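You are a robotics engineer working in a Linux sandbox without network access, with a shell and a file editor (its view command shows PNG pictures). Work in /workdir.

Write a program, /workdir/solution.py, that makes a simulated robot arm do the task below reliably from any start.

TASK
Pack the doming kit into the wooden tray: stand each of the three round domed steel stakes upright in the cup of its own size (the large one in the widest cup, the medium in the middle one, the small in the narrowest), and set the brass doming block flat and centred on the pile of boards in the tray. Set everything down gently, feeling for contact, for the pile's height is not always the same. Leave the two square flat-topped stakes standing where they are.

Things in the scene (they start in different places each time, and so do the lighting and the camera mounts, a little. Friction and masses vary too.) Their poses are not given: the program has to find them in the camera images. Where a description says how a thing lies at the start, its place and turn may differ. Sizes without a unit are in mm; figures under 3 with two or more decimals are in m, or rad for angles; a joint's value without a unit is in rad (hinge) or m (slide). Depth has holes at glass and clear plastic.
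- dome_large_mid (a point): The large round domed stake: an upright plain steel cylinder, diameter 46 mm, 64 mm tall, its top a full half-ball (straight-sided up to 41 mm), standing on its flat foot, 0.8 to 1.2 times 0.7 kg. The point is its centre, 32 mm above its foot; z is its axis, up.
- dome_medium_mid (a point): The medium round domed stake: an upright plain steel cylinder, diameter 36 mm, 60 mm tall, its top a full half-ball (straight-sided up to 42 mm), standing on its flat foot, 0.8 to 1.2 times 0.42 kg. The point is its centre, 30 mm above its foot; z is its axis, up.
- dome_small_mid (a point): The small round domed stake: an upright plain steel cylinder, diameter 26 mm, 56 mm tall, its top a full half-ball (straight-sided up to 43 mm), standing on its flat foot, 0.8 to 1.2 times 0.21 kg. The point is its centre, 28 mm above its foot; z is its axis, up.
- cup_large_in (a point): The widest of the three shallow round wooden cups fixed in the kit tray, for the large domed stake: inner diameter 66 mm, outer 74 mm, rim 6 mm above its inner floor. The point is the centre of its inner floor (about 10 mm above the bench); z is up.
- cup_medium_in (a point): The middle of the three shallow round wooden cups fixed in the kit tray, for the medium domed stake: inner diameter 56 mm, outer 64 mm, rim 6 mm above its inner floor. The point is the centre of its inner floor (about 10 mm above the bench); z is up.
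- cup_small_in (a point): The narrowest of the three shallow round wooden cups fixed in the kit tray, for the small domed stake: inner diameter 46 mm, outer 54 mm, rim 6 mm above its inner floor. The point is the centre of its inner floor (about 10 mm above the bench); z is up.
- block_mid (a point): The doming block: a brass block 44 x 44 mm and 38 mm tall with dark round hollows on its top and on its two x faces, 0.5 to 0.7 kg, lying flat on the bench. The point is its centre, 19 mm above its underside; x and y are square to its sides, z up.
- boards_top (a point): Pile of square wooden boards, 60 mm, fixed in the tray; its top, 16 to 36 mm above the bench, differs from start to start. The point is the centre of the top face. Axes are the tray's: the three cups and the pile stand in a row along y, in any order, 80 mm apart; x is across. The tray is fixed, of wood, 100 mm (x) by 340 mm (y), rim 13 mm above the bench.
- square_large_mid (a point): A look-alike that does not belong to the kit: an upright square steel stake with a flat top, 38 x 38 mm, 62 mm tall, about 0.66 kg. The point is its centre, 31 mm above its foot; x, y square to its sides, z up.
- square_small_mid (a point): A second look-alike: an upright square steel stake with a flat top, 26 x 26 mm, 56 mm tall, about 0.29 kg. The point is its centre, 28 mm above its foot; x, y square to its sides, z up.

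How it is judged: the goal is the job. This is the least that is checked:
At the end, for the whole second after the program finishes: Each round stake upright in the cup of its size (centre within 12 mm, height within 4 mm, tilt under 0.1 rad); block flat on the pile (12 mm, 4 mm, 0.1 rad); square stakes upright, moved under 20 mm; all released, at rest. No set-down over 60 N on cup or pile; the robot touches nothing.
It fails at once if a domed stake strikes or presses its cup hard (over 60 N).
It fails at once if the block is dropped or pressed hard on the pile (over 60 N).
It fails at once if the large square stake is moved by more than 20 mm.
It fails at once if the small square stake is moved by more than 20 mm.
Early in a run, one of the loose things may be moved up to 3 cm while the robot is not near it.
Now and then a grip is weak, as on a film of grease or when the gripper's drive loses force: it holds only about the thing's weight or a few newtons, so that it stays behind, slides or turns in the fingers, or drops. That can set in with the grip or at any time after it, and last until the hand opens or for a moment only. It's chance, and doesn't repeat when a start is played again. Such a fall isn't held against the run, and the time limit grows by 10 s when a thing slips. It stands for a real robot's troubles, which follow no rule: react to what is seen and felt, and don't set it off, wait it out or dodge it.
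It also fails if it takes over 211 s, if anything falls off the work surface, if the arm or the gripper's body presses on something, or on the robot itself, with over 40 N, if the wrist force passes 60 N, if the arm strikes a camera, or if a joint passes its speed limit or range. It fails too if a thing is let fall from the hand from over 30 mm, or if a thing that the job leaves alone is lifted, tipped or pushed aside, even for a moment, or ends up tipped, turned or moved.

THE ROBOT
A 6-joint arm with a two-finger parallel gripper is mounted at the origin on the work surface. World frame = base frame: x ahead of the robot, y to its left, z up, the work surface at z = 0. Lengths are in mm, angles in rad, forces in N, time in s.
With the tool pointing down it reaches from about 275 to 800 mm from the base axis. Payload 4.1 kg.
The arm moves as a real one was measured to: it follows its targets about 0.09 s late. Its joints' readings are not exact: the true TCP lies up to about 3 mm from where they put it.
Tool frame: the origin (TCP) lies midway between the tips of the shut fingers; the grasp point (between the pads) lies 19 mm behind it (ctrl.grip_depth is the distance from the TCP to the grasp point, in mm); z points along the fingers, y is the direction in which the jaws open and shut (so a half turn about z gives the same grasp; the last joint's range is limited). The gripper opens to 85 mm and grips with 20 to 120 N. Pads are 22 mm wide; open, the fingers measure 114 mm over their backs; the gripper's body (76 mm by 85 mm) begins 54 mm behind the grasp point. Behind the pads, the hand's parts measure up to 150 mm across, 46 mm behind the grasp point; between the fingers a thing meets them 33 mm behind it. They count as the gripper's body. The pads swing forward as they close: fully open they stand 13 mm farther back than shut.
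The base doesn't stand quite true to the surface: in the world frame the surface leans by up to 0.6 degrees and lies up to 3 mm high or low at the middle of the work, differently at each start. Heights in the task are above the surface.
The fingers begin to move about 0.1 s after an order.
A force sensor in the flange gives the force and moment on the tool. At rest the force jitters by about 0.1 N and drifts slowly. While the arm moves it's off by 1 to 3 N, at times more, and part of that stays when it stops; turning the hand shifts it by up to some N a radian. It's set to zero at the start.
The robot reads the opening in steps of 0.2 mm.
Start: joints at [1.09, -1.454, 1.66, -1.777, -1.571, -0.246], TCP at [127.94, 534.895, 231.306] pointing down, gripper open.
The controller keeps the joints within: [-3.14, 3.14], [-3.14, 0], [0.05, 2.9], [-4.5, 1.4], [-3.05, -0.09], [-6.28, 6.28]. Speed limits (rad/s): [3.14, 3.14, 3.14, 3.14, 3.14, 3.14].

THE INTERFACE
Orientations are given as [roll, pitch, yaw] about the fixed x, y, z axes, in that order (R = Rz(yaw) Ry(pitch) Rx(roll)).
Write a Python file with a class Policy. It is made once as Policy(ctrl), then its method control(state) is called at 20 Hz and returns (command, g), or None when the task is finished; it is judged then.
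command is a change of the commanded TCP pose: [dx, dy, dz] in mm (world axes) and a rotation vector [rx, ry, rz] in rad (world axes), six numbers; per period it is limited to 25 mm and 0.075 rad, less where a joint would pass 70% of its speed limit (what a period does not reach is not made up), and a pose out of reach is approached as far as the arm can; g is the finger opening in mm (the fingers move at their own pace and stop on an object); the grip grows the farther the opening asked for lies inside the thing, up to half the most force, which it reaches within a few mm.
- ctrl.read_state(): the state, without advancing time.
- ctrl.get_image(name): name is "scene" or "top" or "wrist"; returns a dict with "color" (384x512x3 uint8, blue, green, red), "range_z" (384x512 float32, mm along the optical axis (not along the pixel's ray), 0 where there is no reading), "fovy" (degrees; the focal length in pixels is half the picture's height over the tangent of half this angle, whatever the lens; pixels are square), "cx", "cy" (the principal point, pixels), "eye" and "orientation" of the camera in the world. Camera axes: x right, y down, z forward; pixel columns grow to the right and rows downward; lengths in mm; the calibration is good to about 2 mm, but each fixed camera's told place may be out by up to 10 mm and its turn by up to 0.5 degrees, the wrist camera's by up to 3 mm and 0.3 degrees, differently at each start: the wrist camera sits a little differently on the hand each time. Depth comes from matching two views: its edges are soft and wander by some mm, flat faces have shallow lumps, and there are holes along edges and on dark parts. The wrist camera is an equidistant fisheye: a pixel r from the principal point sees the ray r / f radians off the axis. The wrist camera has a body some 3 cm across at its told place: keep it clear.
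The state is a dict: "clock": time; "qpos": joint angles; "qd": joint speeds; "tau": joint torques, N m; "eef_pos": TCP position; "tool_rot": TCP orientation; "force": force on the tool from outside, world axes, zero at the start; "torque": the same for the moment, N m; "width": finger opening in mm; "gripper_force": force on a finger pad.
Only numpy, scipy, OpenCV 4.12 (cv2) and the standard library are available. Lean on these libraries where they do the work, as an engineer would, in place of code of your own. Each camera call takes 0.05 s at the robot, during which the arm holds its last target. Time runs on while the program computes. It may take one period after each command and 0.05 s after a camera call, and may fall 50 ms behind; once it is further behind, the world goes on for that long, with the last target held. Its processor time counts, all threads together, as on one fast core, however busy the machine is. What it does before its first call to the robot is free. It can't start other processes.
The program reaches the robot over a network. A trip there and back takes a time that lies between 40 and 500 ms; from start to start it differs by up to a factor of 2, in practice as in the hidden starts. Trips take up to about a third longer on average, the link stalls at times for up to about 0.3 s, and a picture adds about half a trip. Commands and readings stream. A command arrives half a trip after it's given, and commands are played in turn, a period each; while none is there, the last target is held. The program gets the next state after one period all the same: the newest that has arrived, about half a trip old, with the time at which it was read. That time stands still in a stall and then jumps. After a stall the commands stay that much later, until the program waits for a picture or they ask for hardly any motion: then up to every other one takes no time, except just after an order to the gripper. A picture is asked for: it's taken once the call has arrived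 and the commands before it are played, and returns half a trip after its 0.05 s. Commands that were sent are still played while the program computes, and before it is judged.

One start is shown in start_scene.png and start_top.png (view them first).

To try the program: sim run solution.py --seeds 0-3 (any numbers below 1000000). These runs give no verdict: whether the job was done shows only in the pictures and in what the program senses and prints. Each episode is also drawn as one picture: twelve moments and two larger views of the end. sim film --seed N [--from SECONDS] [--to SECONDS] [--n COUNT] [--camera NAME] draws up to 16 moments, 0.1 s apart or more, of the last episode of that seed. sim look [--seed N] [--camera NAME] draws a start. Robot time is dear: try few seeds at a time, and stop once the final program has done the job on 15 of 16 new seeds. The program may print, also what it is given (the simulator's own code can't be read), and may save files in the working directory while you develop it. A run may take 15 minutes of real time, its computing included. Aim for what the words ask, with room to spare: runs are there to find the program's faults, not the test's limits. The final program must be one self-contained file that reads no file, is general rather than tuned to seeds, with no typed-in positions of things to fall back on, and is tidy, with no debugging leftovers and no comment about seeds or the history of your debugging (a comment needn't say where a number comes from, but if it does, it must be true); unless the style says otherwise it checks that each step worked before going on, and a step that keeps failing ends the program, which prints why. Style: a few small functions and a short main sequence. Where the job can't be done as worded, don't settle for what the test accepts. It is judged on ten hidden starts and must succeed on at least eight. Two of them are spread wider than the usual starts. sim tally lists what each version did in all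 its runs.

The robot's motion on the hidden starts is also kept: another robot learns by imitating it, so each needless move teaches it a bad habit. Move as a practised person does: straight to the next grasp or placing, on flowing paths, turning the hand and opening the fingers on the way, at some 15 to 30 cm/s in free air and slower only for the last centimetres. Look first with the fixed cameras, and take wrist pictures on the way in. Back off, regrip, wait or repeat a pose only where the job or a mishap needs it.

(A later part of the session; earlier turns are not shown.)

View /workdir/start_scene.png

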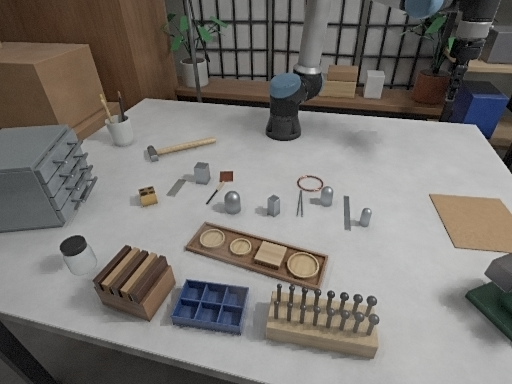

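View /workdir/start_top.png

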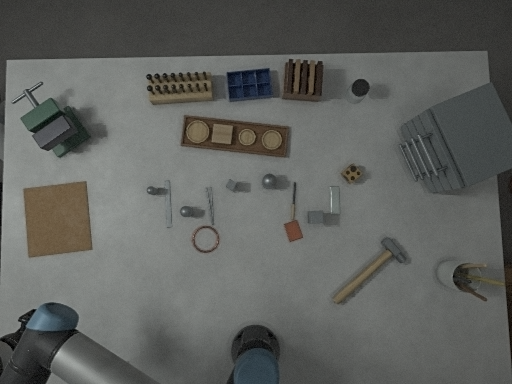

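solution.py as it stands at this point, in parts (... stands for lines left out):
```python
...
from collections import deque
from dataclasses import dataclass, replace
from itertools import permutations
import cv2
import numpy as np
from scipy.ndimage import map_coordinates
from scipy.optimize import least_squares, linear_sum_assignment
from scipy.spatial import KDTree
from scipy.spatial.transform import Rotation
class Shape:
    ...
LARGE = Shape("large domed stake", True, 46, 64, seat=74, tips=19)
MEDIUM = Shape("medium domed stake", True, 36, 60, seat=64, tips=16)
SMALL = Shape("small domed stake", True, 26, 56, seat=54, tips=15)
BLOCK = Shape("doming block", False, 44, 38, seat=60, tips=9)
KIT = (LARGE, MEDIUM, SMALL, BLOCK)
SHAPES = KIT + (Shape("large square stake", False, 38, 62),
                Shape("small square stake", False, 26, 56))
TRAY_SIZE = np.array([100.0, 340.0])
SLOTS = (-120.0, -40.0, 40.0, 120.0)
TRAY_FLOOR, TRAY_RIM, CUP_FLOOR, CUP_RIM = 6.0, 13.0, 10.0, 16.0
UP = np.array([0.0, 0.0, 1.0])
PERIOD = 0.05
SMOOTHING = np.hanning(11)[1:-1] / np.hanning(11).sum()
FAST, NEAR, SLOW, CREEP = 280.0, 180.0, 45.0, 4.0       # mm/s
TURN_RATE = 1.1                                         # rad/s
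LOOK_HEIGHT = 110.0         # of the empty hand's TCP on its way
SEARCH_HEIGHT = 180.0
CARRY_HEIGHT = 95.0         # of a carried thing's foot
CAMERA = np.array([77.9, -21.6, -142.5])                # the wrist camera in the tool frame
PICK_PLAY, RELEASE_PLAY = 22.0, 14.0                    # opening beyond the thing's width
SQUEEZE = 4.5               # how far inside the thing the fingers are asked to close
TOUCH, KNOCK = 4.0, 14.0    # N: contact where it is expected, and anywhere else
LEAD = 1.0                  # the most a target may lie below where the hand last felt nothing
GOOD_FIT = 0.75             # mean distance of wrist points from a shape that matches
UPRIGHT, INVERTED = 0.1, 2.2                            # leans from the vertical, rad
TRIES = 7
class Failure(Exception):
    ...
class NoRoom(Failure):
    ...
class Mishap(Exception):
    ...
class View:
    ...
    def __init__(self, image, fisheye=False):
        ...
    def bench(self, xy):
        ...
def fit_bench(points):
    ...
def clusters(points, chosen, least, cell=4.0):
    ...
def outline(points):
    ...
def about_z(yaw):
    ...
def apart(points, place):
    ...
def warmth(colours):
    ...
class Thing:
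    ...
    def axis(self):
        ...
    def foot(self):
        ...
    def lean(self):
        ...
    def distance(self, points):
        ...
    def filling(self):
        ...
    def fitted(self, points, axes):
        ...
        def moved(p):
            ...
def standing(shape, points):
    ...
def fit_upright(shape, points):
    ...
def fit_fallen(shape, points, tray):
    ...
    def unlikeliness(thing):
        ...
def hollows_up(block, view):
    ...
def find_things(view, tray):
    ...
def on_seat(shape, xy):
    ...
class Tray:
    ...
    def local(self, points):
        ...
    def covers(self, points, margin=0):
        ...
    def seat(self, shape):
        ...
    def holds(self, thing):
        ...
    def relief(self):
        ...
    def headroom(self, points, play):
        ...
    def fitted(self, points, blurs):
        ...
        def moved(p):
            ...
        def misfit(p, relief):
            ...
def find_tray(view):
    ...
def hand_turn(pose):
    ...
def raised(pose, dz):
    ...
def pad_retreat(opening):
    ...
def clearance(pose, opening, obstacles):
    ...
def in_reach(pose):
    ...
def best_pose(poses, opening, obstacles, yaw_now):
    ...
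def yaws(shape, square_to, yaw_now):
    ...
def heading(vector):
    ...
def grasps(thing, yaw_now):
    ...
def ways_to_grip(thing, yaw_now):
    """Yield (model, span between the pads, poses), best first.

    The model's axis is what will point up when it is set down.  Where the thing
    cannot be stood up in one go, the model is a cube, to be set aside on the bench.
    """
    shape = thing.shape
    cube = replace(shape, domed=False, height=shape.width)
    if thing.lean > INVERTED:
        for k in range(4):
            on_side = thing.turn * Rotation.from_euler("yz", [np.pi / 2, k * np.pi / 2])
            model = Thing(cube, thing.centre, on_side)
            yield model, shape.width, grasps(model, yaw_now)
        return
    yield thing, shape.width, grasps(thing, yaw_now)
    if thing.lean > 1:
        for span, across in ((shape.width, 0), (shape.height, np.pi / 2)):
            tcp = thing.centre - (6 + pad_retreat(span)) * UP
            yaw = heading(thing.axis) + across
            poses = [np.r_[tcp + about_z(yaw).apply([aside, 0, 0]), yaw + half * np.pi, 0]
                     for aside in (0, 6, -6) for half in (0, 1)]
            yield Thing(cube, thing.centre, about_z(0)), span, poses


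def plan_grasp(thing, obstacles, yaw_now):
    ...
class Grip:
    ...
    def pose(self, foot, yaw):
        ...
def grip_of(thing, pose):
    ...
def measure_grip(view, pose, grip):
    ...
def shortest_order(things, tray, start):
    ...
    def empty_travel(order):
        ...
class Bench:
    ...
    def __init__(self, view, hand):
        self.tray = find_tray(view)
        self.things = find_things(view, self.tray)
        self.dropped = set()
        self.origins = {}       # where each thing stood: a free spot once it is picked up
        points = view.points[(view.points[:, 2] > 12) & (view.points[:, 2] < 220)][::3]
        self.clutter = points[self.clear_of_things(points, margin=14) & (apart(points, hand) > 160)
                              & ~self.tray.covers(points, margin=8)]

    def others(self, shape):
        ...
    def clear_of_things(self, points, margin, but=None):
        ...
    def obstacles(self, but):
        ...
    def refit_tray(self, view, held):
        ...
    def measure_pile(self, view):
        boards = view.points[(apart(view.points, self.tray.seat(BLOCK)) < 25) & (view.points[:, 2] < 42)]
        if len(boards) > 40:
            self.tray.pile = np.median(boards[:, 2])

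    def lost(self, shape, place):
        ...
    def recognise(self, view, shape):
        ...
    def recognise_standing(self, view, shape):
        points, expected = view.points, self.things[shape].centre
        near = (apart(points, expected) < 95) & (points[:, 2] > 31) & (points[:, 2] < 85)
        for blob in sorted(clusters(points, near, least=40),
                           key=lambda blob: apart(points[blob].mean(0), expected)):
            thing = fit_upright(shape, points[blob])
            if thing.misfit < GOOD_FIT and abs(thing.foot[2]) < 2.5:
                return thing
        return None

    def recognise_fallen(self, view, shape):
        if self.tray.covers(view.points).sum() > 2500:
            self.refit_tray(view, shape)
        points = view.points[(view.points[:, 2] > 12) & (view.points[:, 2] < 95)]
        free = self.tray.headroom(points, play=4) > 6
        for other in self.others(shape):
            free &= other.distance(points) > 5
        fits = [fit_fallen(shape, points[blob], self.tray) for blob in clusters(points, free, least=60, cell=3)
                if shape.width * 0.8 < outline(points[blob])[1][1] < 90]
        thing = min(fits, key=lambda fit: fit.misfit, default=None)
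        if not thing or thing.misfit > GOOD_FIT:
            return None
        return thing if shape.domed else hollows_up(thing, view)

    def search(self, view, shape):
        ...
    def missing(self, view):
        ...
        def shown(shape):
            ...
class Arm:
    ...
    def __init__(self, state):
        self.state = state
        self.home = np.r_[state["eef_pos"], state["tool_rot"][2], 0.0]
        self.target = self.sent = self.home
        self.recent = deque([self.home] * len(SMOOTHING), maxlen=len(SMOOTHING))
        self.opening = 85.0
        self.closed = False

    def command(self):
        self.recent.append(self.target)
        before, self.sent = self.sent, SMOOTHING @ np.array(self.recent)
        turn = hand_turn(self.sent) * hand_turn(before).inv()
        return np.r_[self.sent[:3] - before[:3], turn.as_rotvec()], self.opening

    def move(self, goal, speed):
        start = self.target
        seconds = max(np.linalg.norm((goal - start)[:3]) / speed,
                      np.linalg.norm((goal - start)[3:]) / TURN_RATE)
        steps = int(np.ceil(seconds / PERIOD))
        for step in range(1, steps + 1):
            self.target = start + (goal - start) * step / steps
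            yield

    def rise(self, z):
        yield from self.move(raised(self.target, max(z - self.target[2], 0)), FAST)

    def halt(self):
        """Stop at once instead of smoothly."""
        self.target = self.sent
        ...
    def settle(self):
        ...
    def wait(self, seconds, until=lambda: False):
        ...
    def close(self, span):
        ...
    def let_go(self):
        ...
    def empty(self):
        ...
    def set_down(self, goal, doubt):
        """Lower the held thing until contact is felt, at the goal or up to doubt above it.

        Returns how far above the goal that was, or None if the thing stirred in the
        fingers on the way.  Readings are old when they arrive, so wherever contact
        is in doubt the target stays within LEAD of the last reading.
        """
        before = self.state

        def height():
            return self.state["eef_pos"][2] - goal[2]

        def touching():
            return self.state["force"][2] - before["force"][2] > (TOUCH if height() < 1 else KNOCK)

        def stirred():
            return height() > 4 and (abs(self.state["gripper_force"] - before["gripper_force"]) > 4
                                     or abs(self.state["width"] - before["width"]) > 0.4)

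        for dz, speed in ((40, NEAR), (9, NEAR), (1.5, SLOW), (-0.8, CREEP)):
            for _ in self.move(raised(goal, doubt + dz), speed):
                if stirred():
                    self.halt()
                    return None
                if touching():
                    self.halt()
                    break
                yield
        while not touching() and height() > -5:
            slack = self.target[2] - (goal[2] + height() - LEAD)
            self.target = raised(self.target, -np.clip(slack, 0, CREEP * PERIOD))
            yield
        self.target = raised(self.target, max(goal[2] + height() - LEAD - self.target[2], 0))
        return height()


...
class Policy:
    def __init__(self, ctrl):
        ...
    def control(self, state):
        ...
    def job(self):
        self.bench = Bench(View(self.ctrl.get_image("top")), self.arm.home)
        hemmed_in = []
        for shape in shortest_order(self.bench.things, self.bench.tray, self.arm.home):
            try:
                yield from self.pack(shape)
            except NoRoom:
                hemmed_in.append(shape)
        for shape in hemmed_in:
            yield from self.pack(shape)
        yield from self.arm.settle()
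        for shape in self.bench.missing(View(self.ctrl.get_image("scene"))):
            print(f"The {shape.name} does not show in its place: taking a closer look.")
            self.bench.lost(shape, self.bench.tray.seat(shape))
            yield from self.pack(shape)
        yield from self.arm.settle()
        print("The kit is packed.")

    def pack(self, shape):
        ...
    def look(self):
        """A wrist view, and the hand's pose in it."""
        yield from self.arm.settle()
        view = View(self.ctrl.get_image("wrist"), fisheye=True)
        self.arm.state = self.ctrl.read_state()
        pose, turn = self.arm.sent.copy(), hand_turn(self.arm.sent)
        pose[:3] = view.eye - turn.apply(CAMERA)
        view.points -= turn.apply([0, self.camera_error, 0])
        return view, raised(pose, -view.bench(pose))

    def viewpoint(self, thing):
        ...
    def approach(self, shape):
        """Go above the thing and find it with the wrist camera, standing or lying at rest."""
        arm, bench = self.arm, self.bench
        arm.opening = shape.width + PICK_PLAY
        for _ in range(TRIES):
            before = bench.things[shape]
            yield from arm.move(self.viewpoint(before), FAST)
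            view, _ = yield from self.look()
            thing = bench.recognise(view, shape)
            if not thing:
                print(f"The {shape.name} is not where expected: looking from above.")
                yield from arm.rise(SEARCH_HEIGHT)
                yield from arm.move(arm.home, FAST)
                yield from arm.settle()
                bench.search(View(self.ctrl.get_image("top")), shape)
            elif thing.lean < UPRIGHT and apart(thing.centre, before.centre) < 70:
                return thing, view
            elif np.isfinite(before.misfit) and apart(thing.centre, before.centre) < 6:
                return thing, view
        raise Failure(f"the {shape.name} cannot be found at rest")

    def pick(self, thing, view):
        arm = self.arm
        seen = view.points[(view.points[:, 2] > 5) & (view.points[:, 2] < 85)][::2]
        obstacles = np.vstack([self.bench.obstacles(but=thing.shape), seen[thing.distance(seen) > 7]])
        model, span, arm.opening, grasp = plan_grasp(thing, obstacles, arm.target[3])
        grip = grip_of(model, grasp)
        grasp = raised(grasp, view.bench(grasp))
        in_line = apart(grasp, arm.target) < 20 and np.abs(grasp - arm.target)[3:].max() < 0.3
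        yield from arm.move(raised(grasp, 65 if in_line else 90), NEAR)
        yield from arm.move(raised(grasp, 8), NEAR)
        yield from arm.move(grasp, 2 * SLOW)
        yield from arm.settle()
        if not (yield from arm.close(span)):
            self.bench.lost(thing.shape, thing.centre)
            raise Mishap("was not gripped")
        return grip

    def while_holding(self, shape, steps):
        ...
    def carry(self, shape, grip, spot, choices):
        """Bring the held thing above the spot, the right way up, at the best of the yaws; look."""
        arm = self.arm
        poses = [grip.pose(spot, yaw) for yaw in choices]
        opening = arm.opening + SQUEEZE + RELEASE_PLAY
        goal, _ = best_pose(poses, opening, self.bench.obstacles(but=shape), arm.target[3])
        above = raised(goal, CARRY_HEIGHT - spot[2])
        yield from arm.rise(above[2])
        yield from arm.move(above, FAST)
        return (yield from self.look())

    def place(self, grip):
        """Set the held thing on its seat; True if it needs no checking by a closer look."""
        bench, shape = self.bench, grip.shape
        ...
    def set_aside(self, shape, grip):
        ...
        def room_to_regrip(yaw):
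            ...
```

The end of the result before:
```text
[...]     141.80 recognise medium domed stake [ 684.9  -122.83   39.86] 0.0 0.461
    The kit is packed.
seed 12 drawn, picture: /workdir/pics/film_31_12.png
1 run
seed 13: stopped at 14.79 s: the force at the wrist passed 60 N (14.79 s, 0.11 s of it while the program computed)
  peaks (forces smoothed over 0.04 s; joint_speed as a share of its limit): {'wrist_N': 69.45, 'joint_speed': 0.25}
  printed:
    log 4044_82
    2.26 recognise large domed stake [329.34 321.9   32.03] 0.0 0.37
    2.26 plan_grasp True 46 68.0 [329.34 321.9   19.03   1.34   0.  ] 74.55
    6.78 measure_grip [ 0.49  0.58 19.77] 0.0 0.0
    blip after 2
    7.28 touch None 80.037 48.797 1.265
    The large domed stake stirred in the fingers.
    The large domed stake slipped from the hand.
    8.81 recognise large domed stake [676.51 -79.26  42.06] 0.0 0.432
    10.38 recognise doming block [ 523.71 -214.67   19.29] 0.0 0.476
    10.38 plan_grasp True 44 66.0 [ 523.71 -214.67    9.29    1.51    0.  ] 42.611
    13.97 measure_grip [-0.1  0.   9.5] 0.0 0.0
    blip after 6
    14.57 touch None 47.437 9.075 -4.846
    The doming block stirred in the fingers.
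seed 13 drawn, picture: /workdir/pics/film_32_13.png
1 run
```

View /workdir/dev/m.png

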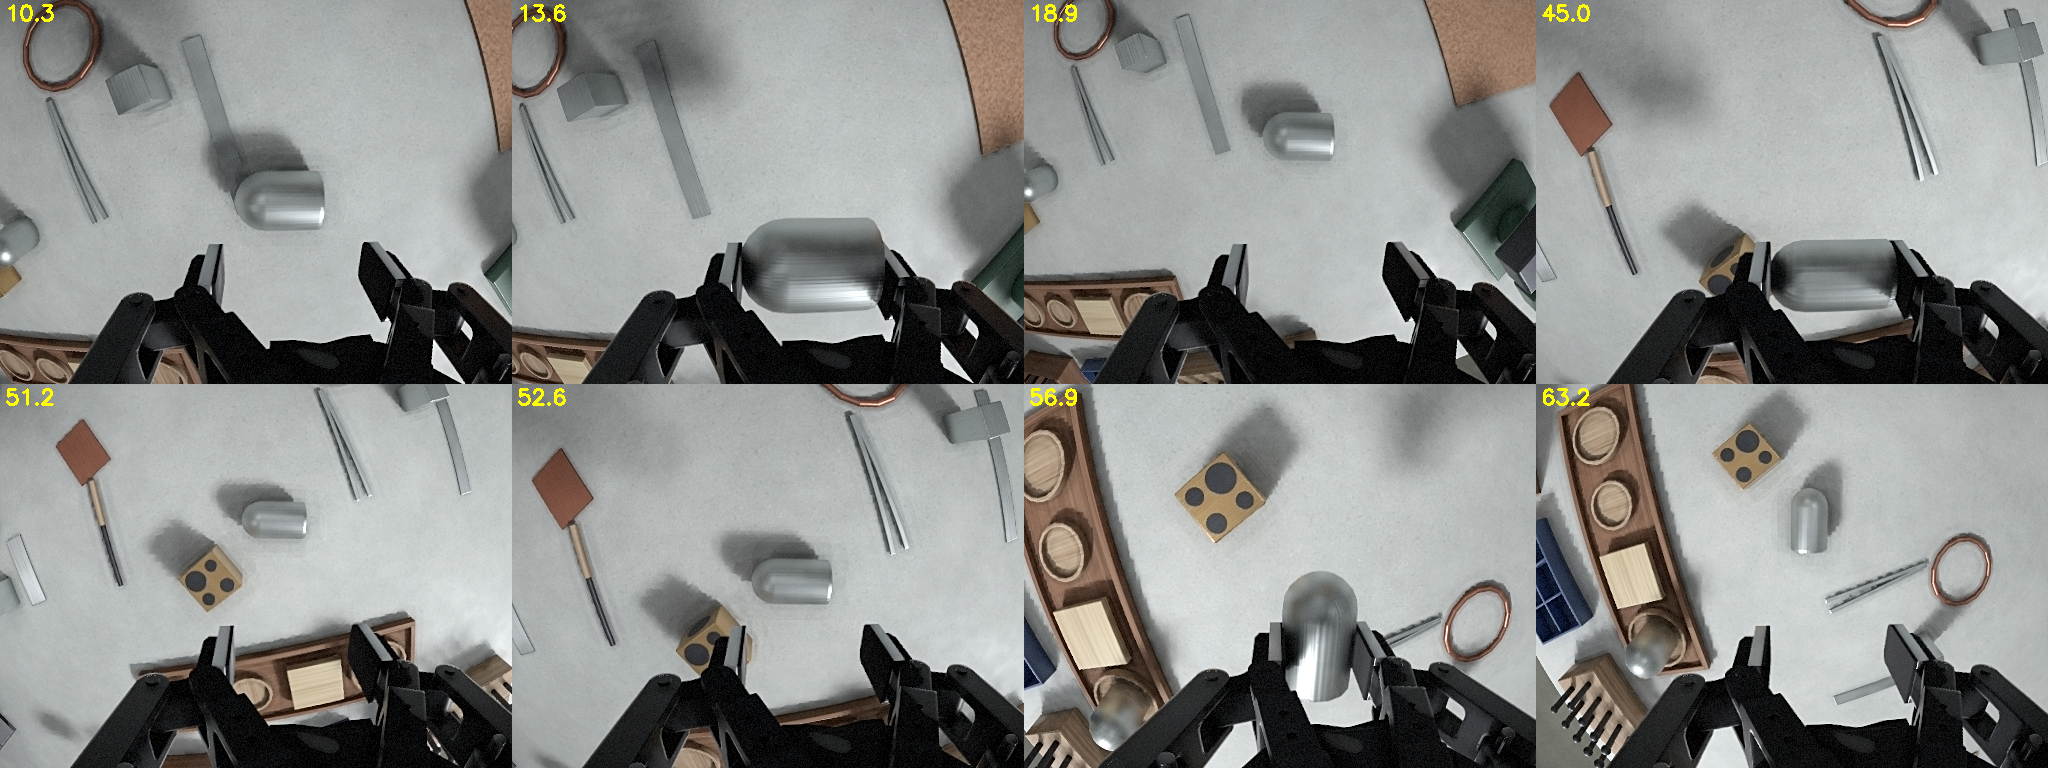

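```bash
cd /workdir; python3 - <<'E'
s=open('solution.py').read()
def rep(a,b):
    global s
    assert s.count(a)==1,(s.count(a),a); s=s.replace(a,b)
rep("            tcp = thing.centre - (6 + pad_retreat(span)) * UP\n","            tcp = np.r_[thing.centre[:2], max(thing.centre[2] - 6 - pad_retreat(span), 2)]\n")
rep("if thing.misfit < GOOD_FIT and abs(thing.foot[2]) < 2.5:","if thing.misfit < 1.3 * GOOD_FIT and abs(thing.foot[2]) < 2.5:")
rep("        self.state = state\n        self.home","        self.state = state\n        self.steady = state         # the reading just before the last wrist picture\n        self.shortfall = np.zeros(6)\n        self.home")
rep('''        return np.r_[self.sent[:3] - before[:3], turn.as_rotvec()], self.opening
''','''        step = np.r_[self.sent[:3] - before[:3], turn.as_rotvec()] + self.shortfall
        self.shortfall = np.zeros(6)
        return step, self.opening

    def on_target(self):
        """Whether the resting hand is where it was sent; if not, the next command makes it up."""
        turn = hand_turn(self.sent) * Rotation.from_euler("xyz", self.state["tool_rot"]).inv()
        error = np.r_[self.sent[:3] - self.state["eef_pos"], turn.as_rotvec()]
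        if np.linalg.norm(error[:3]) < 3 and turn.magnitude() < 0.02:
            return True
        self.shortfall = error
        return False
''')
rep('''        seconds = max(np.linalg.norm((goal - start)[:3]) / speed,
                      np.linalg.norm((goal - start)[3:]) / TURN_RATE)
''','''        turn_rate = TURN_RATE * np.cos(max(abs(start[4]), abs(goal[4])))
        seconds = max(np.linalg.norm((goal - start)[:3]) / speed,
                      np.linalg.norm((goal - start)[3:]) / turn_rate)
''')
rep('''    def rise(self, z):''','''    def travel(self, goal):
        """Move through free air, bending the way if it would pass too near the base."""
        way = np.linspace(self.target, goal, 21)
        radii = np.hypot(way[:, 0], way[:, 1])
        nearest = radii.argmin()
        if radii[nearest] < min(radii[0], radii[-1], BASE_KEEP_OFF):
            way[nearest, :2] *= BASE_KEEP_OFF / radii[nearest]
            yield from self.move(way[nearest], FAST)
        yield from self.move(goal, FAST)

    def rise(self, z):''')
rep("arm.move(self.viewpoint(before), FAST)","arm.travel(self.viewpoint(before))")
rep("arm.move(arm.home, FAST)","arm.travel(arm.home)")
rep("arm.move(above, FAST)","arm.travel(above)")
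rep("CAMERA = np","BASE_KEEP_OFF = 330.0\nCAMERA = np")
rep("        before = self.state\n\n        def height","        rest, steady = self.state[\"force\"][2], self.steady\n\n        def height")
rep('- before["force"][2] >','- rest >')
rep('before["gripper_force"]','steady["gripper_force"]')
rep('before["width"]) > 0.4','steady["width"]) > 0.3')
rep('''                    self.halt()
                    return None
''','''                    self.halt()
                    self.steady = self.state
                    return None
''')
i=s.index('        yield from self.arm.settle()\n        view = View(self.ctrl.get_image("wrist")'); j=s.index("        pose[:3] = view.eye")
s=s[:i]+'''        arm = self.arm
        yield from arm.settle()
        for _ in range(TRIES):
            arm.steady = arm.state
            view = View(self.ctrl.get_image("wrist"), fisheye=True)
            arm.state = self.ctrl.read_state()
            if arm.on_target():
                break
            yield from arm.wait(0.5)
        else:
            raise Failure("the arm cannot reach its target")
        pose, turn = arm.sent.copy(), hand_turn(arm.sent)
'''+s[j:]
open('solution.py','w').write(s)
E
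cat solution.py; awk 'length>100' solution.py | wc -l
```

```text
"""Pack the doming kit: three domed stakes into their cups, the block onto the pile.

Lengths are in mm.  The z of things, of the tray and of point clouds is the height
above the bench.  A pose of the hand is [x, y, z, yaw, tilt] in the robot's frame,
tilt being the turn about the jaw axis away from pointing straight down.
"""
from collections import deque
from dataclasses import dataclass, replace
from itertools import permutations

import cv2
import numpy as np
from scipy.ndimage import map_coordinates
from scipy.optimize import least_squares, linear_sum_assignment
from scipy.spatial import KDTree
from scipy.spatial.transform import Rotation


@dataclass(frozen=True)
class Shape:
    name: str
    domed: bool
    width: float
    height: float
    seat: float = 0.0       # outer width of its cup or pile
    tips: float = 0.0       # height of the TCP above its foot when gripped


LARGE = Shape("large domed stake", True, 46, 64, seat=74, tips=19)
MEDIUM = Shape("medium domed stake", True, 36, 60, seat=64, tips=16)
SMALL = Shape("small domed stake", True, 26, 56, seat=54, tips=15)
BLOCK = Shape("doming block", False, 44, 38, seat=60, tips=9)
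KIT = (LARGE, MEDIUM, SMALL, BLOCK)
SHAPES = KIT + (Shape("large square stake", False, 38, 62),
                Shape("small square stake", False, 26, 56))

TRAY_SIZE = np.array([100.0, 340.0])
SLOTS = (-120.0, -40.0, 40.0, 120.0)
TRAY_FLOOR, TRAY_RIM, CUP_FLOOR, CUP_RIM = 6.0, 13.0, 10.0, 16.0
UP = np.array([0.0, 0.0, 1.0])

PERIOD = 0.05
SMOOTHING = np.hanning(11)[1:-1] / np.hanning(11).sum()
FAST, NEAR, SLOW, CREEP = 280.0, 180.0, 45.0, 4.0       # mm/s
TURN_RATE = 1.1                                         # rad/s
LOOK_HEIGHT = 110.0         # of the empty hand's TCP on its way
SEARCH_HEIGHT = 180.0
CARRY_HEIGHT = 95.0         # of a carried thing's foot
BASE_KEEP_OFF = 330.0
CAMERA = np.array([77.9, -21.6, -142.5])                # the wrist camera in the tool frame
PICK_PLAY, RELEASE_PLAY = 22.0, 14.0                    # opening beyond the thing's width
SQUEEZE = 4.5               # how far inside the thing the fingers are asked to close
TOUCH, KNOCK = 4.0, 14.0    # N: contact where it is expected, and anywhere else
LEAD = 1.0                  # the most a target may lie below where the hand last felt nothing
GOOD_FIT = 0.75             # mean distance of wrist points from a shape that matches
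UPRIGHT, INVERTED = 0.1, 2.2                            # leans from the vertical, rad
TRIES = 7


class Failure(Exception):
    """The job cannot go on."""


class NoRoom(Failure):
    """The hand cannot get at a thing, unless its neighbours are packed first."""


class Mishap(Exception):
    """A step went wrong and may be tried again."""


# ---------------------------------------------------------------- seeing

class View:
    """A camera's picture as coloured points, levelled and white-balanced to the bench."""

    def __init__(self, image, fisheye=False):
        depth = image["range_z"]
        valid = depth > 0
        if fisheye:
            reach = cv2.dilate(depth, None) - cv2.erode(np.where(valid, depth, 1e4), None)
            valid &= reach < 12             # soft edges make points that hang in the air
            valid[1::2] = valid[:, 1::2] = False
        rows, cols = np.nonzero(valid)
        focal = depth.shape[0] / 2 / np.tan(np.radians(image["fovy"]) / 2)
        rays = np.c_[cols - image["cx"], rows - image["cy"]] / focal
        if fisheye:
            angle = np.linalg.norm(rays, axis=1, keepdims=True) + 1e-9
            rays *= np.tan(angle) / angle
        turn = Rotation.from_euler("xyz", image["orientation"]).as_matrix()
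        self.eye = np.array(image["eye"])
        self.points = np.c_[rays, np.ones(len(rays))] * depth[valid][:, None] @ turn.T + self.eye
        self.plane = fit_bench(self.points)
        self.points[:, 2] -= self.bench(self.points)
        colours = image["color"][valid]
        self.colours = 100.0 * colours / np.median(colours[np.abs(self.points[:, 2]) < 2][::7], 0)

    def bench(self, xy):
        """The robot-frame z of the bench under xy."""
        return xy[..., :2] @ self.plane[:2] + self.plane[2]


def fit_bench(points):
    near = points[::11]
    near = near[(np.abs(near[:, 2]) < 35) & (np.hypot(near[:, 0], near[:, 1]) < 850)]
    rows = np.c_[near[:, :2], np.ones(len(near))]
    plane = np.array([0, 0, np.percentile(near[:, 2], 35)])
    for band in (8, 5, 3, 2, 2):
        inside = np.abs(rows @ plane - near[:, 2]) < band
        plane = np.linalg.lstsq(rows[inside], near[inside, 2], rcond=None)[0]
    return plane


def clusters(points, chosen, least, cell=4.0):
    """Index arrays of the groups of chosen points that touch as seen from above."""
    index = np.flatnonzero(chosen & (np.hypot(points[:, 0], points[:, 1]) < 900))
    if not len(index):
        return []
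    cells = ((points[index, :2] - points[index, :2].min(0)) / cell).astype(int)
    grid = np.zeros(cells.max(0) + 1, np.uint8)
    grid[tuple(cells.T)] = 1
    labels = cv2.connectedComponents(grid)[1][tuple(cells.T)]
    return [index[labels == k] for k in np.flatnonzero(np.bincount(labels) >= least)]


def outline(points):
    """Centre, sides (short, long) and yaw of the short side of the points' least rectangle."""
    centre, sides, degrees = cv2.minAreaRect(points[:, :2].astype(np.float32))
    yaw = np.radians(degrees) + (np.pi / 2 if sides[0] > sides[1] else 0)
    return np.array(centre), np.sort(sides), yaw


def about_z(yaw):
    return Rotation.from_rotvec(yaw * UP)


def apart(points, place):
    """Horizontal distance."""
    return np.linalg.norm(points[..., :2] - place[:2], axis=-1)


def warmth(colours):
    """About 0 for steel and the bench, over 0.1 for wood and brass."""
    return (colours[..., 2] - colours[..., 0]) / (colours.sum(-1) + 1)


@dataclass
class Thing:
    shape: Shape
    centre: np.ndarray
    turn: Rotation
    misfit: float = 0.0     # infinite if its place is only a guess

    @property
    def axis(self):
        return self.turn.apply(UP)

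    @property
    def foot(self):
        return self.centre - self.axis * self.shape.height / 2

    @property
    def lean(self):
        return np.arccos(np.clip(self.axis[2], -1, 1))

    def distance(self, points):
        """Signed distance of points from the surface."""
        x, y, z = ((points - self.centre) @ self.turn.as_matrix()).T
        radius, half = self.shape.width / 2, self.shape.height / 2
        if self.shape.domed:
            side = np.hypot(np.hypot(x, y), np.maximum(z - half + radius, 0)) - radius
            return np.maximum(side, -half - z)
        return np.maximum(np.maximum(np.abs(x), np.abs(y)) - radius, np.abs(z) - half)

    def filling(self):
        """A lattice of points that fills the thing."""
        size = np.array([self.shape.width, self.shape.width, self.shape.height])
        lattice = np.mgrid[-4:5, -4:5, -4:5].reshape(3, -1).T * size / 8
        points = self.turn.apply(lattice) + self.centre
        return points[self.distance(points) < 0.5]

    def fitted(self, points, axes):
        """The thing shifted, and turned about the given axes, to lie on the points."""
        points = points[::1 + len(points) // 300]

        def moved(p):
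            return replace(self, centre=self.centre + p[:3],
                           turn=Rotation.from_rotvec(p[3:] @ axes / 30) * self.turn)

        fit = least_squares(lambda p: np.r_[moved(p).distance(points), 0.1 * p],
                            np.zeros(3 + len(axes)), loss="soft_l1", ftol=1e-3, max_nfev=25)
        thing = moved(fit.x)
        thing.misfit = np.minimum(np.abs(thing.distance(points)), 4).mean()
        return thing


def standing(shape, points):
    centre, _, yaw = outline(points[points[:, 2] > points[:, 2].max() - 20])
    return Thing(shape, np.r_[centre, shape.height / 2], about_z(yaw))


def fit_upright(shape, points):
    return standing(shape, points).fitted(points, axes=UP[None])


def fit_fallen(shape, points, tray):
    """The shape fitted in any attitude, starting from upright and from lying each way."""
    centre, _, yaw = outline(points)
    top = np.percentile(points[:, 2], 97)
    upright = standing(shape, points)
    upright.centre[2] = top - shape.height / 2
    lying = [Thing(shape, np.r_[centre, top - shape.width / 2],
                   Rotation.from_euler("yz", [np.pi / 2, yaw + k * np.pi / 2])) for k in range(4)]
    fits = [start.fitted(points, axes=np.eye(3)) for start in [upright] + lying]
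    fits.append(upright.fitted(points, axes=UP[None]))

    def unlikeliness(thing):
        afloat = abs(tray.headroom(thing.filling(), play=0).min())
        return thing.misfit + 0.05 * min(afloat, 6) + 0.06 * (thing.lean > 1e-3)

    return min(fits, key=unlikeliness)


def hollows_up(block, view):
    """The fitted block, flipped if need be so that its axis leaves the face with four hollows."""
    near = np.abs(block.distance(view.points)) < 2
    x, y, z = ((view.points[near] - block.centre) @ block.turn.as_matrix()).T
    end = np.sign(block.axis @ (view.eye - block.centre))
    face = view.colours[near][(np.abs(x) < 18) & (np.abs(y) < 18) & (z * end > 0)]
    hollows = len(face) > 0 and np.mean(warmth(face) < 0.06) > 0.12
    if hollows == (end > 0):
        return block
    return replace(block, turn=block.turn * Rotation.from_euler("x", np.pi))


def find_things(view, tray):
    """The six loose things in the top view, told apart by size, colour and a dome's glint."""
    points = view.points
    blobs, costs = [], []
    for blob in clusters(points, (points[:, 2] > 32) & ~tray.covers(points), least=20):
        centre, sides, _ = outline(points[blob])
        top = np.percentile(points[blob, 2], 85)
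        if sides[1] > 80 or top > 80:
            continue
        area = cv2.contourArea(cv2.convexHull(points[blob, :2].astype(np.float32)))
        cap = blob[(points[blob, 2] > top - 8) & (apart(points[blob], centre) < sides[0] / 2 - 2)]
        light = view.colours[cap if len(cap) else blob].mean(1)
        glint = np.clip(np.ptp(light) / np.median(light), 0, 1)
        brass = np.median(warmth(view.colours[blob])) > 0.06
        blobs.append(points[blob])
        costs.append([((top - s.height) / 4) ** 2
                      + ((np.sqrt(area) - s.width * (0.82 if s in KIT else 1)) / 4) ** 2
                      + 6 * (brass != (s is BLOCK))
                      + 6 * (s is not BLOCK) * abs(glint - s.domed) for s in SHAPES])
    if len(blobs) < len(SHAPES):
        raise Failure(f"only {len(blobs)} of the six loose things can be seen")
    return {SHAPES[s]: standing(SHAPES[s], blobs[b]) for b, s in zip(*linear_sum_assignment(costs))}


def on_seat(shape, xy):
    """Which points, given from a slot's centre, lie on the shape's cup or pile."""
    return np.linalg.norm(xy, ord=2 if shape.domed else np.inf, axis=-1) < shape.seat / 2


@dataclass
class Tray:
    centre: np.ndarray
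    yaw: float
    order: tuple            # the shape that belongs in each slot
    pile: float = 0.0

    def local(self, points):
        return (points[:, :2] - self.centre) @ about_z(self.yaw).as_matrix()[:2, :2]

    def covers(self, points, margin=0):
        return (np.abs(self.local(points)) < TRAY_SIZE / 2 + margin).all(1)

    def seat(self, shape):
        """Where the middle of the shape's foot belongs."""
        along = about_z(self.yaw).apply([0, SLOTS[self.order.index(shape)], 0])
        return np.r_[self.centre, CUP_FLOOR if shape.domed else self.pile] + along

    def holds(self, thing):
        """Whether the thing stands properly in its place."""
        seat = self.seat(thing.shape)
        return thing.lean < 0.05 and apart(thing.foot, seat) < 6 and abs(thing.foot[2] - seat[2]) < 2.5

    def relief(self):
        """Heights in the tray's frame on a 1 mm grid, and the index of the tray's centre."""
        xy = np.moveaxis(np.mgrid[-90:91, -210:211], 0, -1)
        inset = (TRAY_SIZE / 2 - np.abs(xy)).min(-1)
        heights = np.select([inset > 6, inset > 0], [TRAY_FLOOR, TRAY_RIM]).astype(np.float32)
        for shape, slot in zip(self.order, SLOTS):
            cell = np.s_[50:131, int(slot) + 170:int(slot) + 251]
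            around = xy[cell] - [0, slot]
            heights[cell][on_seat(shape, around)] = CUP_RIM if shape.domed else self.pile
            if shape.domed:
                heights[cell][np.linalg.norm(around, axis=-1) < shape.seat / 2 - 4] = CUP_FLOOR
        return heights, np.array([90, 210])

    def headroom(self, points, play):
        """How far points stand above the tray, widened by play, or above the bench beside it."""
        heights, middle = self.relief()
        heights = cv2.dilate(heights, np.ones((2 * play + 1, 2 * play + 1)))
        return points[:, 2] - map_coordinates(heights, (self.local(points) + middle).T, order=0)

    def fitted(self, points, blurs):
        """The tray moved so that its relief matches the points, from coarse to fine."""
        points = points[(points[:, 2] < 42) & self.covers(points, margin=25)]
        sample = points[::1 + len(points) // 2500]
        heights, middle = self.relief()

        def moved(p):
            return replace(self, centre=self.centre + p[:2], yaw=self.yaw + p[2] / 100)

        def misfit(p, relief):
            cells = (moved(p).local(sample) + middle).T
            return map_coordinates(relief, cells, order=1, output=float) - sample[:, 2]

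        shift = np.zeros(3)
        for blur in blurs:
            shift = least_squares(misfit, shift, args=(cv2.GaussianBlur(heights, (0, 0), blur),),
                                  loss="soft_l1", f_scale=2, ftol=1e-3, max_nfev=12).x
        return moved(shift)


def find_tray(view):
    """The tray in the top view, its slots told apart by the pale wood's outline and height."""
    points, colours = view.points, view.colours
    wood = (warmth(colours) > 0.07) & (points[:, 2] > 3) & (points[:, 2] < 42)
    boxes = [outline(points[blob]) for blob in clusters(points, wood, least=1000)]
    centre, sides, yaw = min(boxes, key=lambda box: np.abs(box[1] - TRAY_SIZE).sum(),
                             default=(None, np.zeros(2), None))
    if np.abs(sides - TRAY_SIZE).max() > 30:
        raise Failure("the tray cannot be seen")
    tray = Tray(centre, (yaw + np.pi / 2) % np.pi - np.pi / 2, order=(MEDIUM,) * 4)
    tray = tray.fitted(points, blurs=(5,))
    inside = tray.covers(points)
    xy, heights = tray.local(points[inside]), points[inside, 2]
    pale = colours[inside, 1] / (colours[inside, 2] + 1)
    shifts = np.mgrid[-4:5:2, -4:5:2].reshape(2, -1).T
    scores, levels = [], []
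    for slot in SLOTS:
        around = xy - [0, slot]
        cell = (np.abs(around) < 40).all(1)
        levels.append(np.median(heights[(np.abs(around) < 20).all(1)]))
        scores.append([max(np.corrcoef(on_seat(s, around[cell] - d), pale[cell])[0, 1] for d in shifts)
                       + 0.05 * (s is BLOCK) * levels[-1] for s in KIT])
< truncated lines 349-602 >
...in a top view."""
        points = view.points[(view.points[:, 2] > 18) & (view.points[:, 2] < 85)]
        points = points[self.tray.headroom(points, play=8) > 10]
        new = KDTree(self.obstacles(but=shape)[:, :2]).query(points[:, :2])[0] > 18
        blobs = [blob for blob in clusters(points, new, least=20) if outline(points[blob])[1][1] < 80]
        if not blobs:
            raise Failure(f"the {shape.name} is nowhere to be seen")
        self.lost(shape, points[max(blobs, key=len)].mean(0))

    def missing(self, view):
        """The shapes whose tops a fixed camera does not show above their seats."""
        points = view.points[view.points[:, 2] < 95]
        tray = self.tray.fitted(points[self.clear_of_things(points, margin=9)], blurs=(8, 3))

        def shown(shape):
            seat = tray.seat(shape)
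            heights = points[apart(points, seat) < 20, 2] - seat[2]
            return len(heights) > 10 and abs(np.percentile(heights, 95) - shape.height) < 7

        return [shape for shape in KIT if not shown(shape)]


# ---------------------------------------------------------------- moving

class Arm:
    """Streams smoothed targets.  Its generators yield once for each control period."""

    def __init__(self, state):
        self.state = state
        self.steady = state         # the reading just before the last wrist picture
        self.shortfall = np.zeros(6)
        self.home = np.r_[state["eef_pos"], state["tool_rot"][2], 0.0]
        self.target = self.sent = self.home
        self.recent = deque([self.home] * len(SMOOTHING), maxlen=len(SMOOTHING))
        self.opening = 85.0
        self.closed = False

    def command(self):
        self.recent.append(self.target)
        before, self.sent = self.sent, SMOOTHING @ np.array(self.recent)
        turn = hand_turn(self.sent) * hand_turn(before).inv()
        step = np.r_[self.sent[:3] - before[:3], turn.as_rotvec()] + self.shortfall
        self.shortfall = np.zeros(6)
        return step, self.opening

    def on_target(self):
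        """Whether the resting hand is where it was sent; if not, the next command makes it up."""
        turn = hand_turn(self.sent) * Rotation.from_euler("xyz", self.state["tool_rot"]).inv()
        error = np.r_[self.sent[:3] - self.state["eef_pos"], turn.as_rotvec()]
        if np.linalg.norm(error[:3]) < 3 and turn.magnitude() < 0.02:
            return True
        self.shortfall = error
        return False

    def move(self, goal, speed):
        start = self.target
        turn_rate = TURN_RATE * np.cos(max(abs(start[4]), abs(goal[4])))
        seconds = max(np.linalg.norm((goal - start)[:3]) / speed,
                      np.linalg.norm((goal - start)[3:]) / turn_rate)
        steps = int(np.ceil(seconds / PERIOD))
        for step in range(1, steps + 1):
            self.target = start + (goal - start) * step / steps
            yield

    def travel(self, goal):
        """Move through free air, bending the way if it would pass too near the base."""
        way = np.linspace(self.target, goal, 21)
        radii = np.hypot(way[:, 0], way[:, 1])
        nearest = radii.argmin()
        if radii[nearest] < min(radii[0], radii[-1], BASE_KEEP_OFF):
            way[nearest, :2] *= BASE_KEEP_OFF / radii[nearest]
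            yield from self.move(way[nearest], FAST)
        yield from self.move(goal, FAST)

    def rise(self, z):
        yield from self.move(raised(self.target, max(z - self.target[2], 0)), FAST)

    def halt(self):
        """Stop at once instead of smoothly."""
        self.target = self.sent
        self.recent.extend([self.sent] * len(SMOOTHING))

    def settle(self):
        while np.abs(self.sent - self.target).max() > 1e-6:
            yield

    def wait(self, seconds, until=lambda: False):
        for _ in range(round(seconds / PERIOD)):
            if until():
                return
            yield

    def close(self, span):
        """Grip something of the given width; True if the fingers stopped on it."""
        self.opening, self.closed = span - SQUEEZE, True
        yield from self.wait(2.0, until=lambda: self.state["width"] < span + 0.5)
        return abs(self.state["width"] - span) < 5

    def let_go(self):
        """Open the hand, if it is closed, and lift it clear."""
        if self.closed:
            self.opening, self.closed = self.opening + SQUEEZE + RELEASE_PLAY, False
            yield from self.wait(0.2)
        yield from self.rise(LOOK_HEIGHT)

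    def empty(self):
        """Whether the fingers have closed as far as asked without meeting anything."""
        return self.state["width"] < self.opening + 1 and self.state["gripper_force"] < 3

    def set_down(self, goal, doubt):
        """Lower the held thing until contact is felt, at the goal or up to doubt above it.

        Returns how far above the goal that was, or None if the thing stirred in the
        fingers on the way.  Readings are old when they arrive, so wherever contact
        is in doubt the target stays within LEAD of the last reading.
        """
        rest, steady = self.state["force"][2], self.steady

        def height():
            return self.state["eef_pos"][2] - goal[2]

        def touching():
            return self.state["force"][2] - rest > (TOUCH if height() < 1 else KNOCK)

        def stirred():
            return height() > 4 and (abs(self.state["gripper_force"] - steady["gripper_force"]) > 4
                                     or abs(self.state["width"] - steady["width"]) > 0.3)

        for dz, speed in ((40, NEAR), (9, NEAR), (1.5, SLOW), (-0.8, CREEP)):
            for _ in self.move(raised(goal, doubt + dz), speed):
                if stirred():
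                    self.halt()
                    self.steady = self.state
                    return None
                if touching():
                    self.halt()
                    break
                yield
        while not touching() and height() > -5:
            slack = self.target[2] - (goal[2] + height() - LEAD)
            self.target = raised(self.target, -np.clip(slack, 0, CREEP * PERIOD))
            yield
        self.target = raised(self.target, max(goal[2] + height() - LEAD - self.target[2], 0))
        return height()


# ---------------------------------------------------------------- the job

class Policy:
    def __init__(self, ctrl):
        self.ctrl = ctrl
        self.arm = Arm(ctrl.read_state())
        self.bench = None
        self.camera_error = 0.0     # of the wrist camera, along the jaw axis
        self.steps = self.job()

    def control(self, state):
        self.arm.state = state
        try:
            next(self.steps)
        except StopIteration:
            return None
        except Failure as why:
            print(f"Stopped: {why}.")
            return None
        return self.arm.command()

    def job(self):
        self.bench = Bench(View(self.ctrl.get_image("top")), self.arm.home)
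        hemmed_in = []
        for shape in shortest_order(self.bench.things, self.bench.tray, self.arm.home):
            try:
                yield from self.pack(shape)
            except NoRoom:
                hemmed_in.append(shape)
        for shape in hemmed_in:
            yield from self.pack(shape)
        yield from self.arm.settle()
        for shape in self.bench.missing(View(self.ctrl.get_image("scene"))):
            print(f"The {shape.name} does not show in its place: taking a closer look.")
            self.bench.lost(shape, self.bench.tray.seat(shape))
            yield from self.pack(shape)
        yield from self.arm.settle()
        print("The kit is packed.")

    def pack(self, shape):
        for _ in range(TRIES):
            try:
                thing, view = yield from self.approach(shape)
                if self.bench.tray.holds(thing):
                    return
                grip = yield from self.pick(thing, view)
                carry = self.place(grip) if grip.shape is shape else self.set_aside(shape, grip)
                packed = yield from self.while_holding(shape, carry)
            except Mishap as what:
                print(f"The {shape.name} {what}.")
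                packed = False
            yield from self.arm.let_go()
            if packed:
                return
        raise Failure(f"the {shape.name} could not be packed in {TRIES} tries")

    def look(self):
        """A wrist view, and the hand's pose in it."""
        arm = self.arm
        yield from arm.settle()
        for _ in range(TRIES):
            arm.steady = arm.state
            view = View(self.ctrl.get_image("wrist"), fisheye=True)
            arm.state = self.ctrl.read_state()
            if arm.on_target():
                break
            yield from arm.wait(0.5)
        else:
            raise Failure("the arm cannot reach its target")
        pose, turn = arm.sent.copy(), hand_turn(arm.sent)
        pose[:3] = view.eye - turn.apply(CAMERA)
        view.points -= turn.apply([0, self.camera_error, 0])
        return view, raised(pose, -view.bench(pose))

    def viewpoint(self, thing):
        """Above the thing, ready to grip; or, if its place is a guess, high up for a wide view."""
        yaw = self.arm.target[3]
        if np.isinf(thing.misfit):
            return np.r_[thing.centre[:2] - about_z(yaw).apply([40, 0, 0])[:2], SEARCH_HEIGHT, yaw, 0]
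        poses = [pose for _, _, poses in ways_to_grip(thing, yaw) for pose in poses if pose[4] >= 0]
        grasp, _ = best_pose(poses, self.arm.opening, self.bench.obstacles(but=thing.shape), yaw)
        return np.r_[thing.centre[:2], LOOK_HEIGHT, yaw if grasp is None else grasp[3], 0]

    def approach(self, shape):
        """Go above the thing and find it with the wrist camera, standing or lying at rest."""
        arm, bench = self.arm, self.bench
        arm.opening = shape.width + PICK_PLAY
        for _ in range(TRIES):
            before = bench.things[shape]
            yield from arm.travel(self.viewpoint(before))
            view, _ = yield from self.look()
            thing = bench.recognise(view, shape)
            if not thing:
                print(f"The {shape.name} is not where expected: looking from above.")
                yield from arm.rise(SEARCH_HEIGHT)
                yield from arm.travel(arm.home)
                yield from arm.settle()
                bench.search(View(self.ctrl.get_image("top")), shape)
            elif thing.lean < UPRIGHT and apart(thing.centre, before.centre) < 70:
                return thing, view
            elif np.isfinite(before.misfit) and apart(thing.centre, before.centre) < 6:
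                return thing, view
        raise Failure(f"the {shape.name} cannot be found at rest")

    def pick(self, thing, view):
        arm = self.arm
        seen = view.points[(view.points[:, 2] > 5) & (view.points[:, 2] < 85)][::2]
        obstacles = np.vstack([self.bench.obstacles(but=thing.shape), seen[thing.distance(seen) > 7]])
        model, span, arm.opening, grasp = plan_grasp(thing, obstacles, arm.target[3])
        grip = grip_of(model, grasp)
        grasp = raised(grasp, view.bench(grasp))
        in_line = apart(grasp, arm.target) < 20 and np.abs(grasp - arm.target)[3:].max() < 0.3
        yield from arm.move(raised(grasp, 65 if in_line else 90), NEAR)
        yield from arm.move(raised(grasp, 8), NEAR)
        yield from arm.move(grasp, 2 * SLOW)
        yield from arm.settle()
        if not (yield from arm.close(span)):
            self.bench.lost(thing.shape, thing.centre)
            raise Mishap("was not gripped")
        return grip

    def while_holding(self, shape, steps):
        """Run the steps and return their result; break off if the hand loses the thing."""
        trail = deque(maxlen=4)
        while True:
            trail.append(self.arm.state["eef_pos"])
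            if self.arm.empty():
                self.bench.lost(shape, trail[0])
                raise Mishap("slipped from the hand")
            try:
                yield next(steps)
            except StopIteration as done:
                return done.value

    def carry(self, shape, grip, spot, choices):
        """Bring the held thing above the spot, the right way up, at the best of the yaws; look."""
        arm = self.arm
        poses = [grip.pose(spot, yaw) for yaw in choices]
        opening = arm.opening + SQUEEZE + RELEASE_PLAY
        goal, _ = best_pose(poses, opening, self.bench.obstacles(but=shape), arm.target[3])
        above = raised(goal, CARRY_HEIGHT - spot[2])
        yield from arm.rise(above[2])
        yield from arm.travel(above)
        return (yield from self.look())

    def place(self, grip):
        """Set the held thing on its seat; True if it needs no checking by a closer look."""
        bench, shape = self.bench, grip.shape
        for _ in range(TRIES):
            choices = yaws(shape, bench.tray.yaw, self.arm.target[3])
            view, pose = yield from self.carry(shape, grip, bench.tray.seat(shape), choices)
            grip = measure_grip(view, pose, grip)
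            if abs(grip.tilt - pose[4]) > 0.2:
                continue
            bench.refit_tray(view, shape)
            if shape is BLOCK:
                bench.measure_pile(view)
            seat = bench.tray.seat(shape)
            goal = grip.pose(seat, pose[3])
            height = yield from self.arm.set_down(raised(goal, view.bench(goal)), grip.doubt)
            if height is None:
                print(f"The {shape.name} stirred in the fingers.")
                continue
            if shape.domed:
                self.camera_error += grip.foot[1]
            bench.things[shape] = Thing(shape, seat + shape.height / 2 * UP, about_z(bench.tray.yaw))
            if abs(height) < 2.5 and abs(grip.tilt) < 0.2:
                return True
            bench.dropped.add(shape)
            return False
        raise Failure(f"the {shape.name} keeps shifting in the fingers")

    def set_aside(self, shape, grip):
        """Put an awkwardly fallen thing down where it first stood, to grip it better there."""
        thing, spot, picked = self.bench.things[shape], self.bench.origins[shape], self.arm.target
        obstacles = self.bench.obstacles(but=shape)

        def room_to_regrip(yaw):
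            turn = hand_turn(grip.pose(spot, yaw)) * hand_turn(picked).inv() * thing.turn
            poses = grasps(Thing(shape, spot + shape.width / 2 * UP, turn), yaw)
            return best_pose(poses, shape.width + PICK_PLAY, obstacles, yaw)[1]

        choices = sorted(picked[3] + np.arange(-6, 6) * np.pi / 6, key=room_to_regrip)[-4:]
        view, pose = yield from self.carry(shape, grip, spot, choices)
        doubt = max(thing.centre[2] - shape.width / 2, 0) + 5
        goal = grip.pose(spot, pose[3])
        while (yield from self.arm.set_down(raised(goal, view.bench(goal)), doubt)) is None:
            doubt = 25.0
            yield
        self.bench.lost(shape, spot)
        return False
8
```

```bash
cd /workdir; python3 - <<'E'
s=open('solution.py').read()
def rep(a,b):
    global s
    assert s.count(a)==1,(s.count(a),a); s=s.replace(a,b)
rep("        poses = [pose for _, _, poses in ways_to_grip(thing, yaw) for pose in poses if pose[4] >= 0]\n","        _, _, poses = next(ways_to_grip(thing, yaw))\n")
rep("        choices = sorted(picked[3] + np.arange(-6, 6) * np.pi / 6, key=room_to_regrip)[-4:]\n","""        choices = [yaw for yaw in picked[3] + np.arange(-6, 6) * np.pi / 6
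                   if in_reach(grip.pose(spot, yaw))]
        choices = sorted(choices, key=room_to_regrip)[-4:]
""")
rep("return thing.lean < 0.05 and apart(thing.foot, seat) < 6 and abs(thing.foot[2] - seat[2]) < 2.5","return (thing.lean < 0.05 and apart(thing.foot, seat) < 6\n                and abs(thing.foot[2] - seat[2]) < 2.5)")
rep("[0, 1] for d in shifts)\n                       + 0.05","[0, 1]\n                           for d in shifts) + 0.05")
rep("""        boards = view.points[(apart(view.points, self.tray.seat(BLOCK)) < 25) & (view.points[:, 2] < 42)]
""","""        points = view.points
        boards = points[(apart(points, self.tray.seat(BLOCK)) < 25) & (points[:, 2] < 42)]
""")
rep("self.tray) for blob in clusters(points, free, least=60, cell=3)\n","self.tray)\n                for blob in clusters(points, free, least=60, cell=3)\n")
rep("least=20) if outline(","least=20)\n                 if outline(")
rep("            return np.r_[thing.centre[:2] - about_z(yaw).apply([40, 0, 0])[:2], SEARCH_HEIGHT, yaw, 0]","            x, y, _ = thing.centre - about_z(yaw).apply([40, 0, 0])\n            return np.array([x, y, SEARCH_HEIGHT, yaw, 0])")
rep("        obstacles = np.vstack([self.bench.obstacles(but=thing.shape), seen[thing.distance(seen) > 7]])","        seen = seen[thing.distance(seen) > 7]\n        obstacles = np.vstack([self.bench.obstacles(but=thing.shape), seen])")
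rep("SEARCH_HEIGHT = 180.0\n","SEARCH_HEIGHT = 180.0       # of the TCP when looking for a dropped thing\n")
rep("BASE_KEEP_OFF = 330.0\n","BASE_KEEP_OFF = 330.0       # the least distance at which the hand passes the base\n")
open('solution.py','w').write(s)
E
awk 'length>100' solution.py; sim run solution.py --seeds 100-107
```

```text
            bench.things[shape] = Thing(shape, seat + shape.height / 2 * UP, about_z(bench.tray.yaw))
seed 100: ran (37.68 s, 0.07 s of it while the program computed)
  peaks (forces smoothed over 0.04 s; joint_speed as a share of its limit): {'wrist_N': 12.17, 'joint_speed': 0.45}
  printed:
    The kit is packed.
seed 101: ran (36.74 s, 0.07 s of it while the program computed)
  peaks (forces smoothed over 0.04 s; joint_speed as a share of its limit): {'wrist_N': 11.51, 'joint_speed': 0.28}
  printed:
    The kit is packed.
seed 102: ran (39.05 s, 0.06 s of it while the program computed)
  peaks (forces smoothed over 0.04 s; joint_speed as a share of its limit): {'wrist_N': 10.97, 'joint_speed': 0.26}
  printed:
    The kit is packed.
seed 103: ran (38.52 s, 0.07 s of it while the program computed)
  peaks (forces smoothed over 0.04 s; joint_speed as a share of its limit): {'wrist_N': 11.21, 'joint_speed': 0.33}
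  printed:
    The kit is packed.
seed 104: ran (39.78 s, 0.06 s of it while the program computed)
  peaks (forces smoothed over 0.04 s; joint_speed as a share of its limit): {'wrist_N': 14.14, 'joint_speed': 0.25}
  printed:
    The medium domed stake stirred in the fingers.
    The kit is packed.
seed 105: ran (36.6 s, 0.06 s of it while the program computed)
  peaks (forces smoothed over 0.04 s; joint_speed as a share of its limit): {'wrist_N': 10.77, 'joint_speed': 0.25}
  printed:
    The kit is packed.
seed 106: ran (34.26 s, 0.05 s of it while the program computed)
  peaks (forces smoothed over 0.04 s; joint_speed as a share of its limit): {'wrist_N': 9.97, 'joint_speed': 0.29}
  printed:
    The doming block does not show in its place: taking a closer look.
    The kit is packed.
seed 107: ran (37.21 s, 0.07 s of it while the program computed)
  peaks (forces smoothed over 0.04 s; joint_speed as a share of its limit): {'wrist_N': 11.94, 'joint_speed': 0.36}
  printed:
    The kit is packed.
seed 100 drawn, picture: /workdir/pics/film_40_100.png
seed 101 drawn, picture: /workdir/pics/film_40_101.png
seed 102 drawn, picture: /workdir/pics/film_40_102.png
seed 103 drawn, picture: /workdir/pics/film_40_103.png
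seed 104 drawn, picture: /workdir/pics/film_40_104.png
seed 105 drawn, picture: /workdir/pics/film_40_105.png
seed 106 drawn, picture: /workdir/pics/film_40_106.png
seed 107 drawn, picture: /workdir/pics/film_40_107.png
8 run
```

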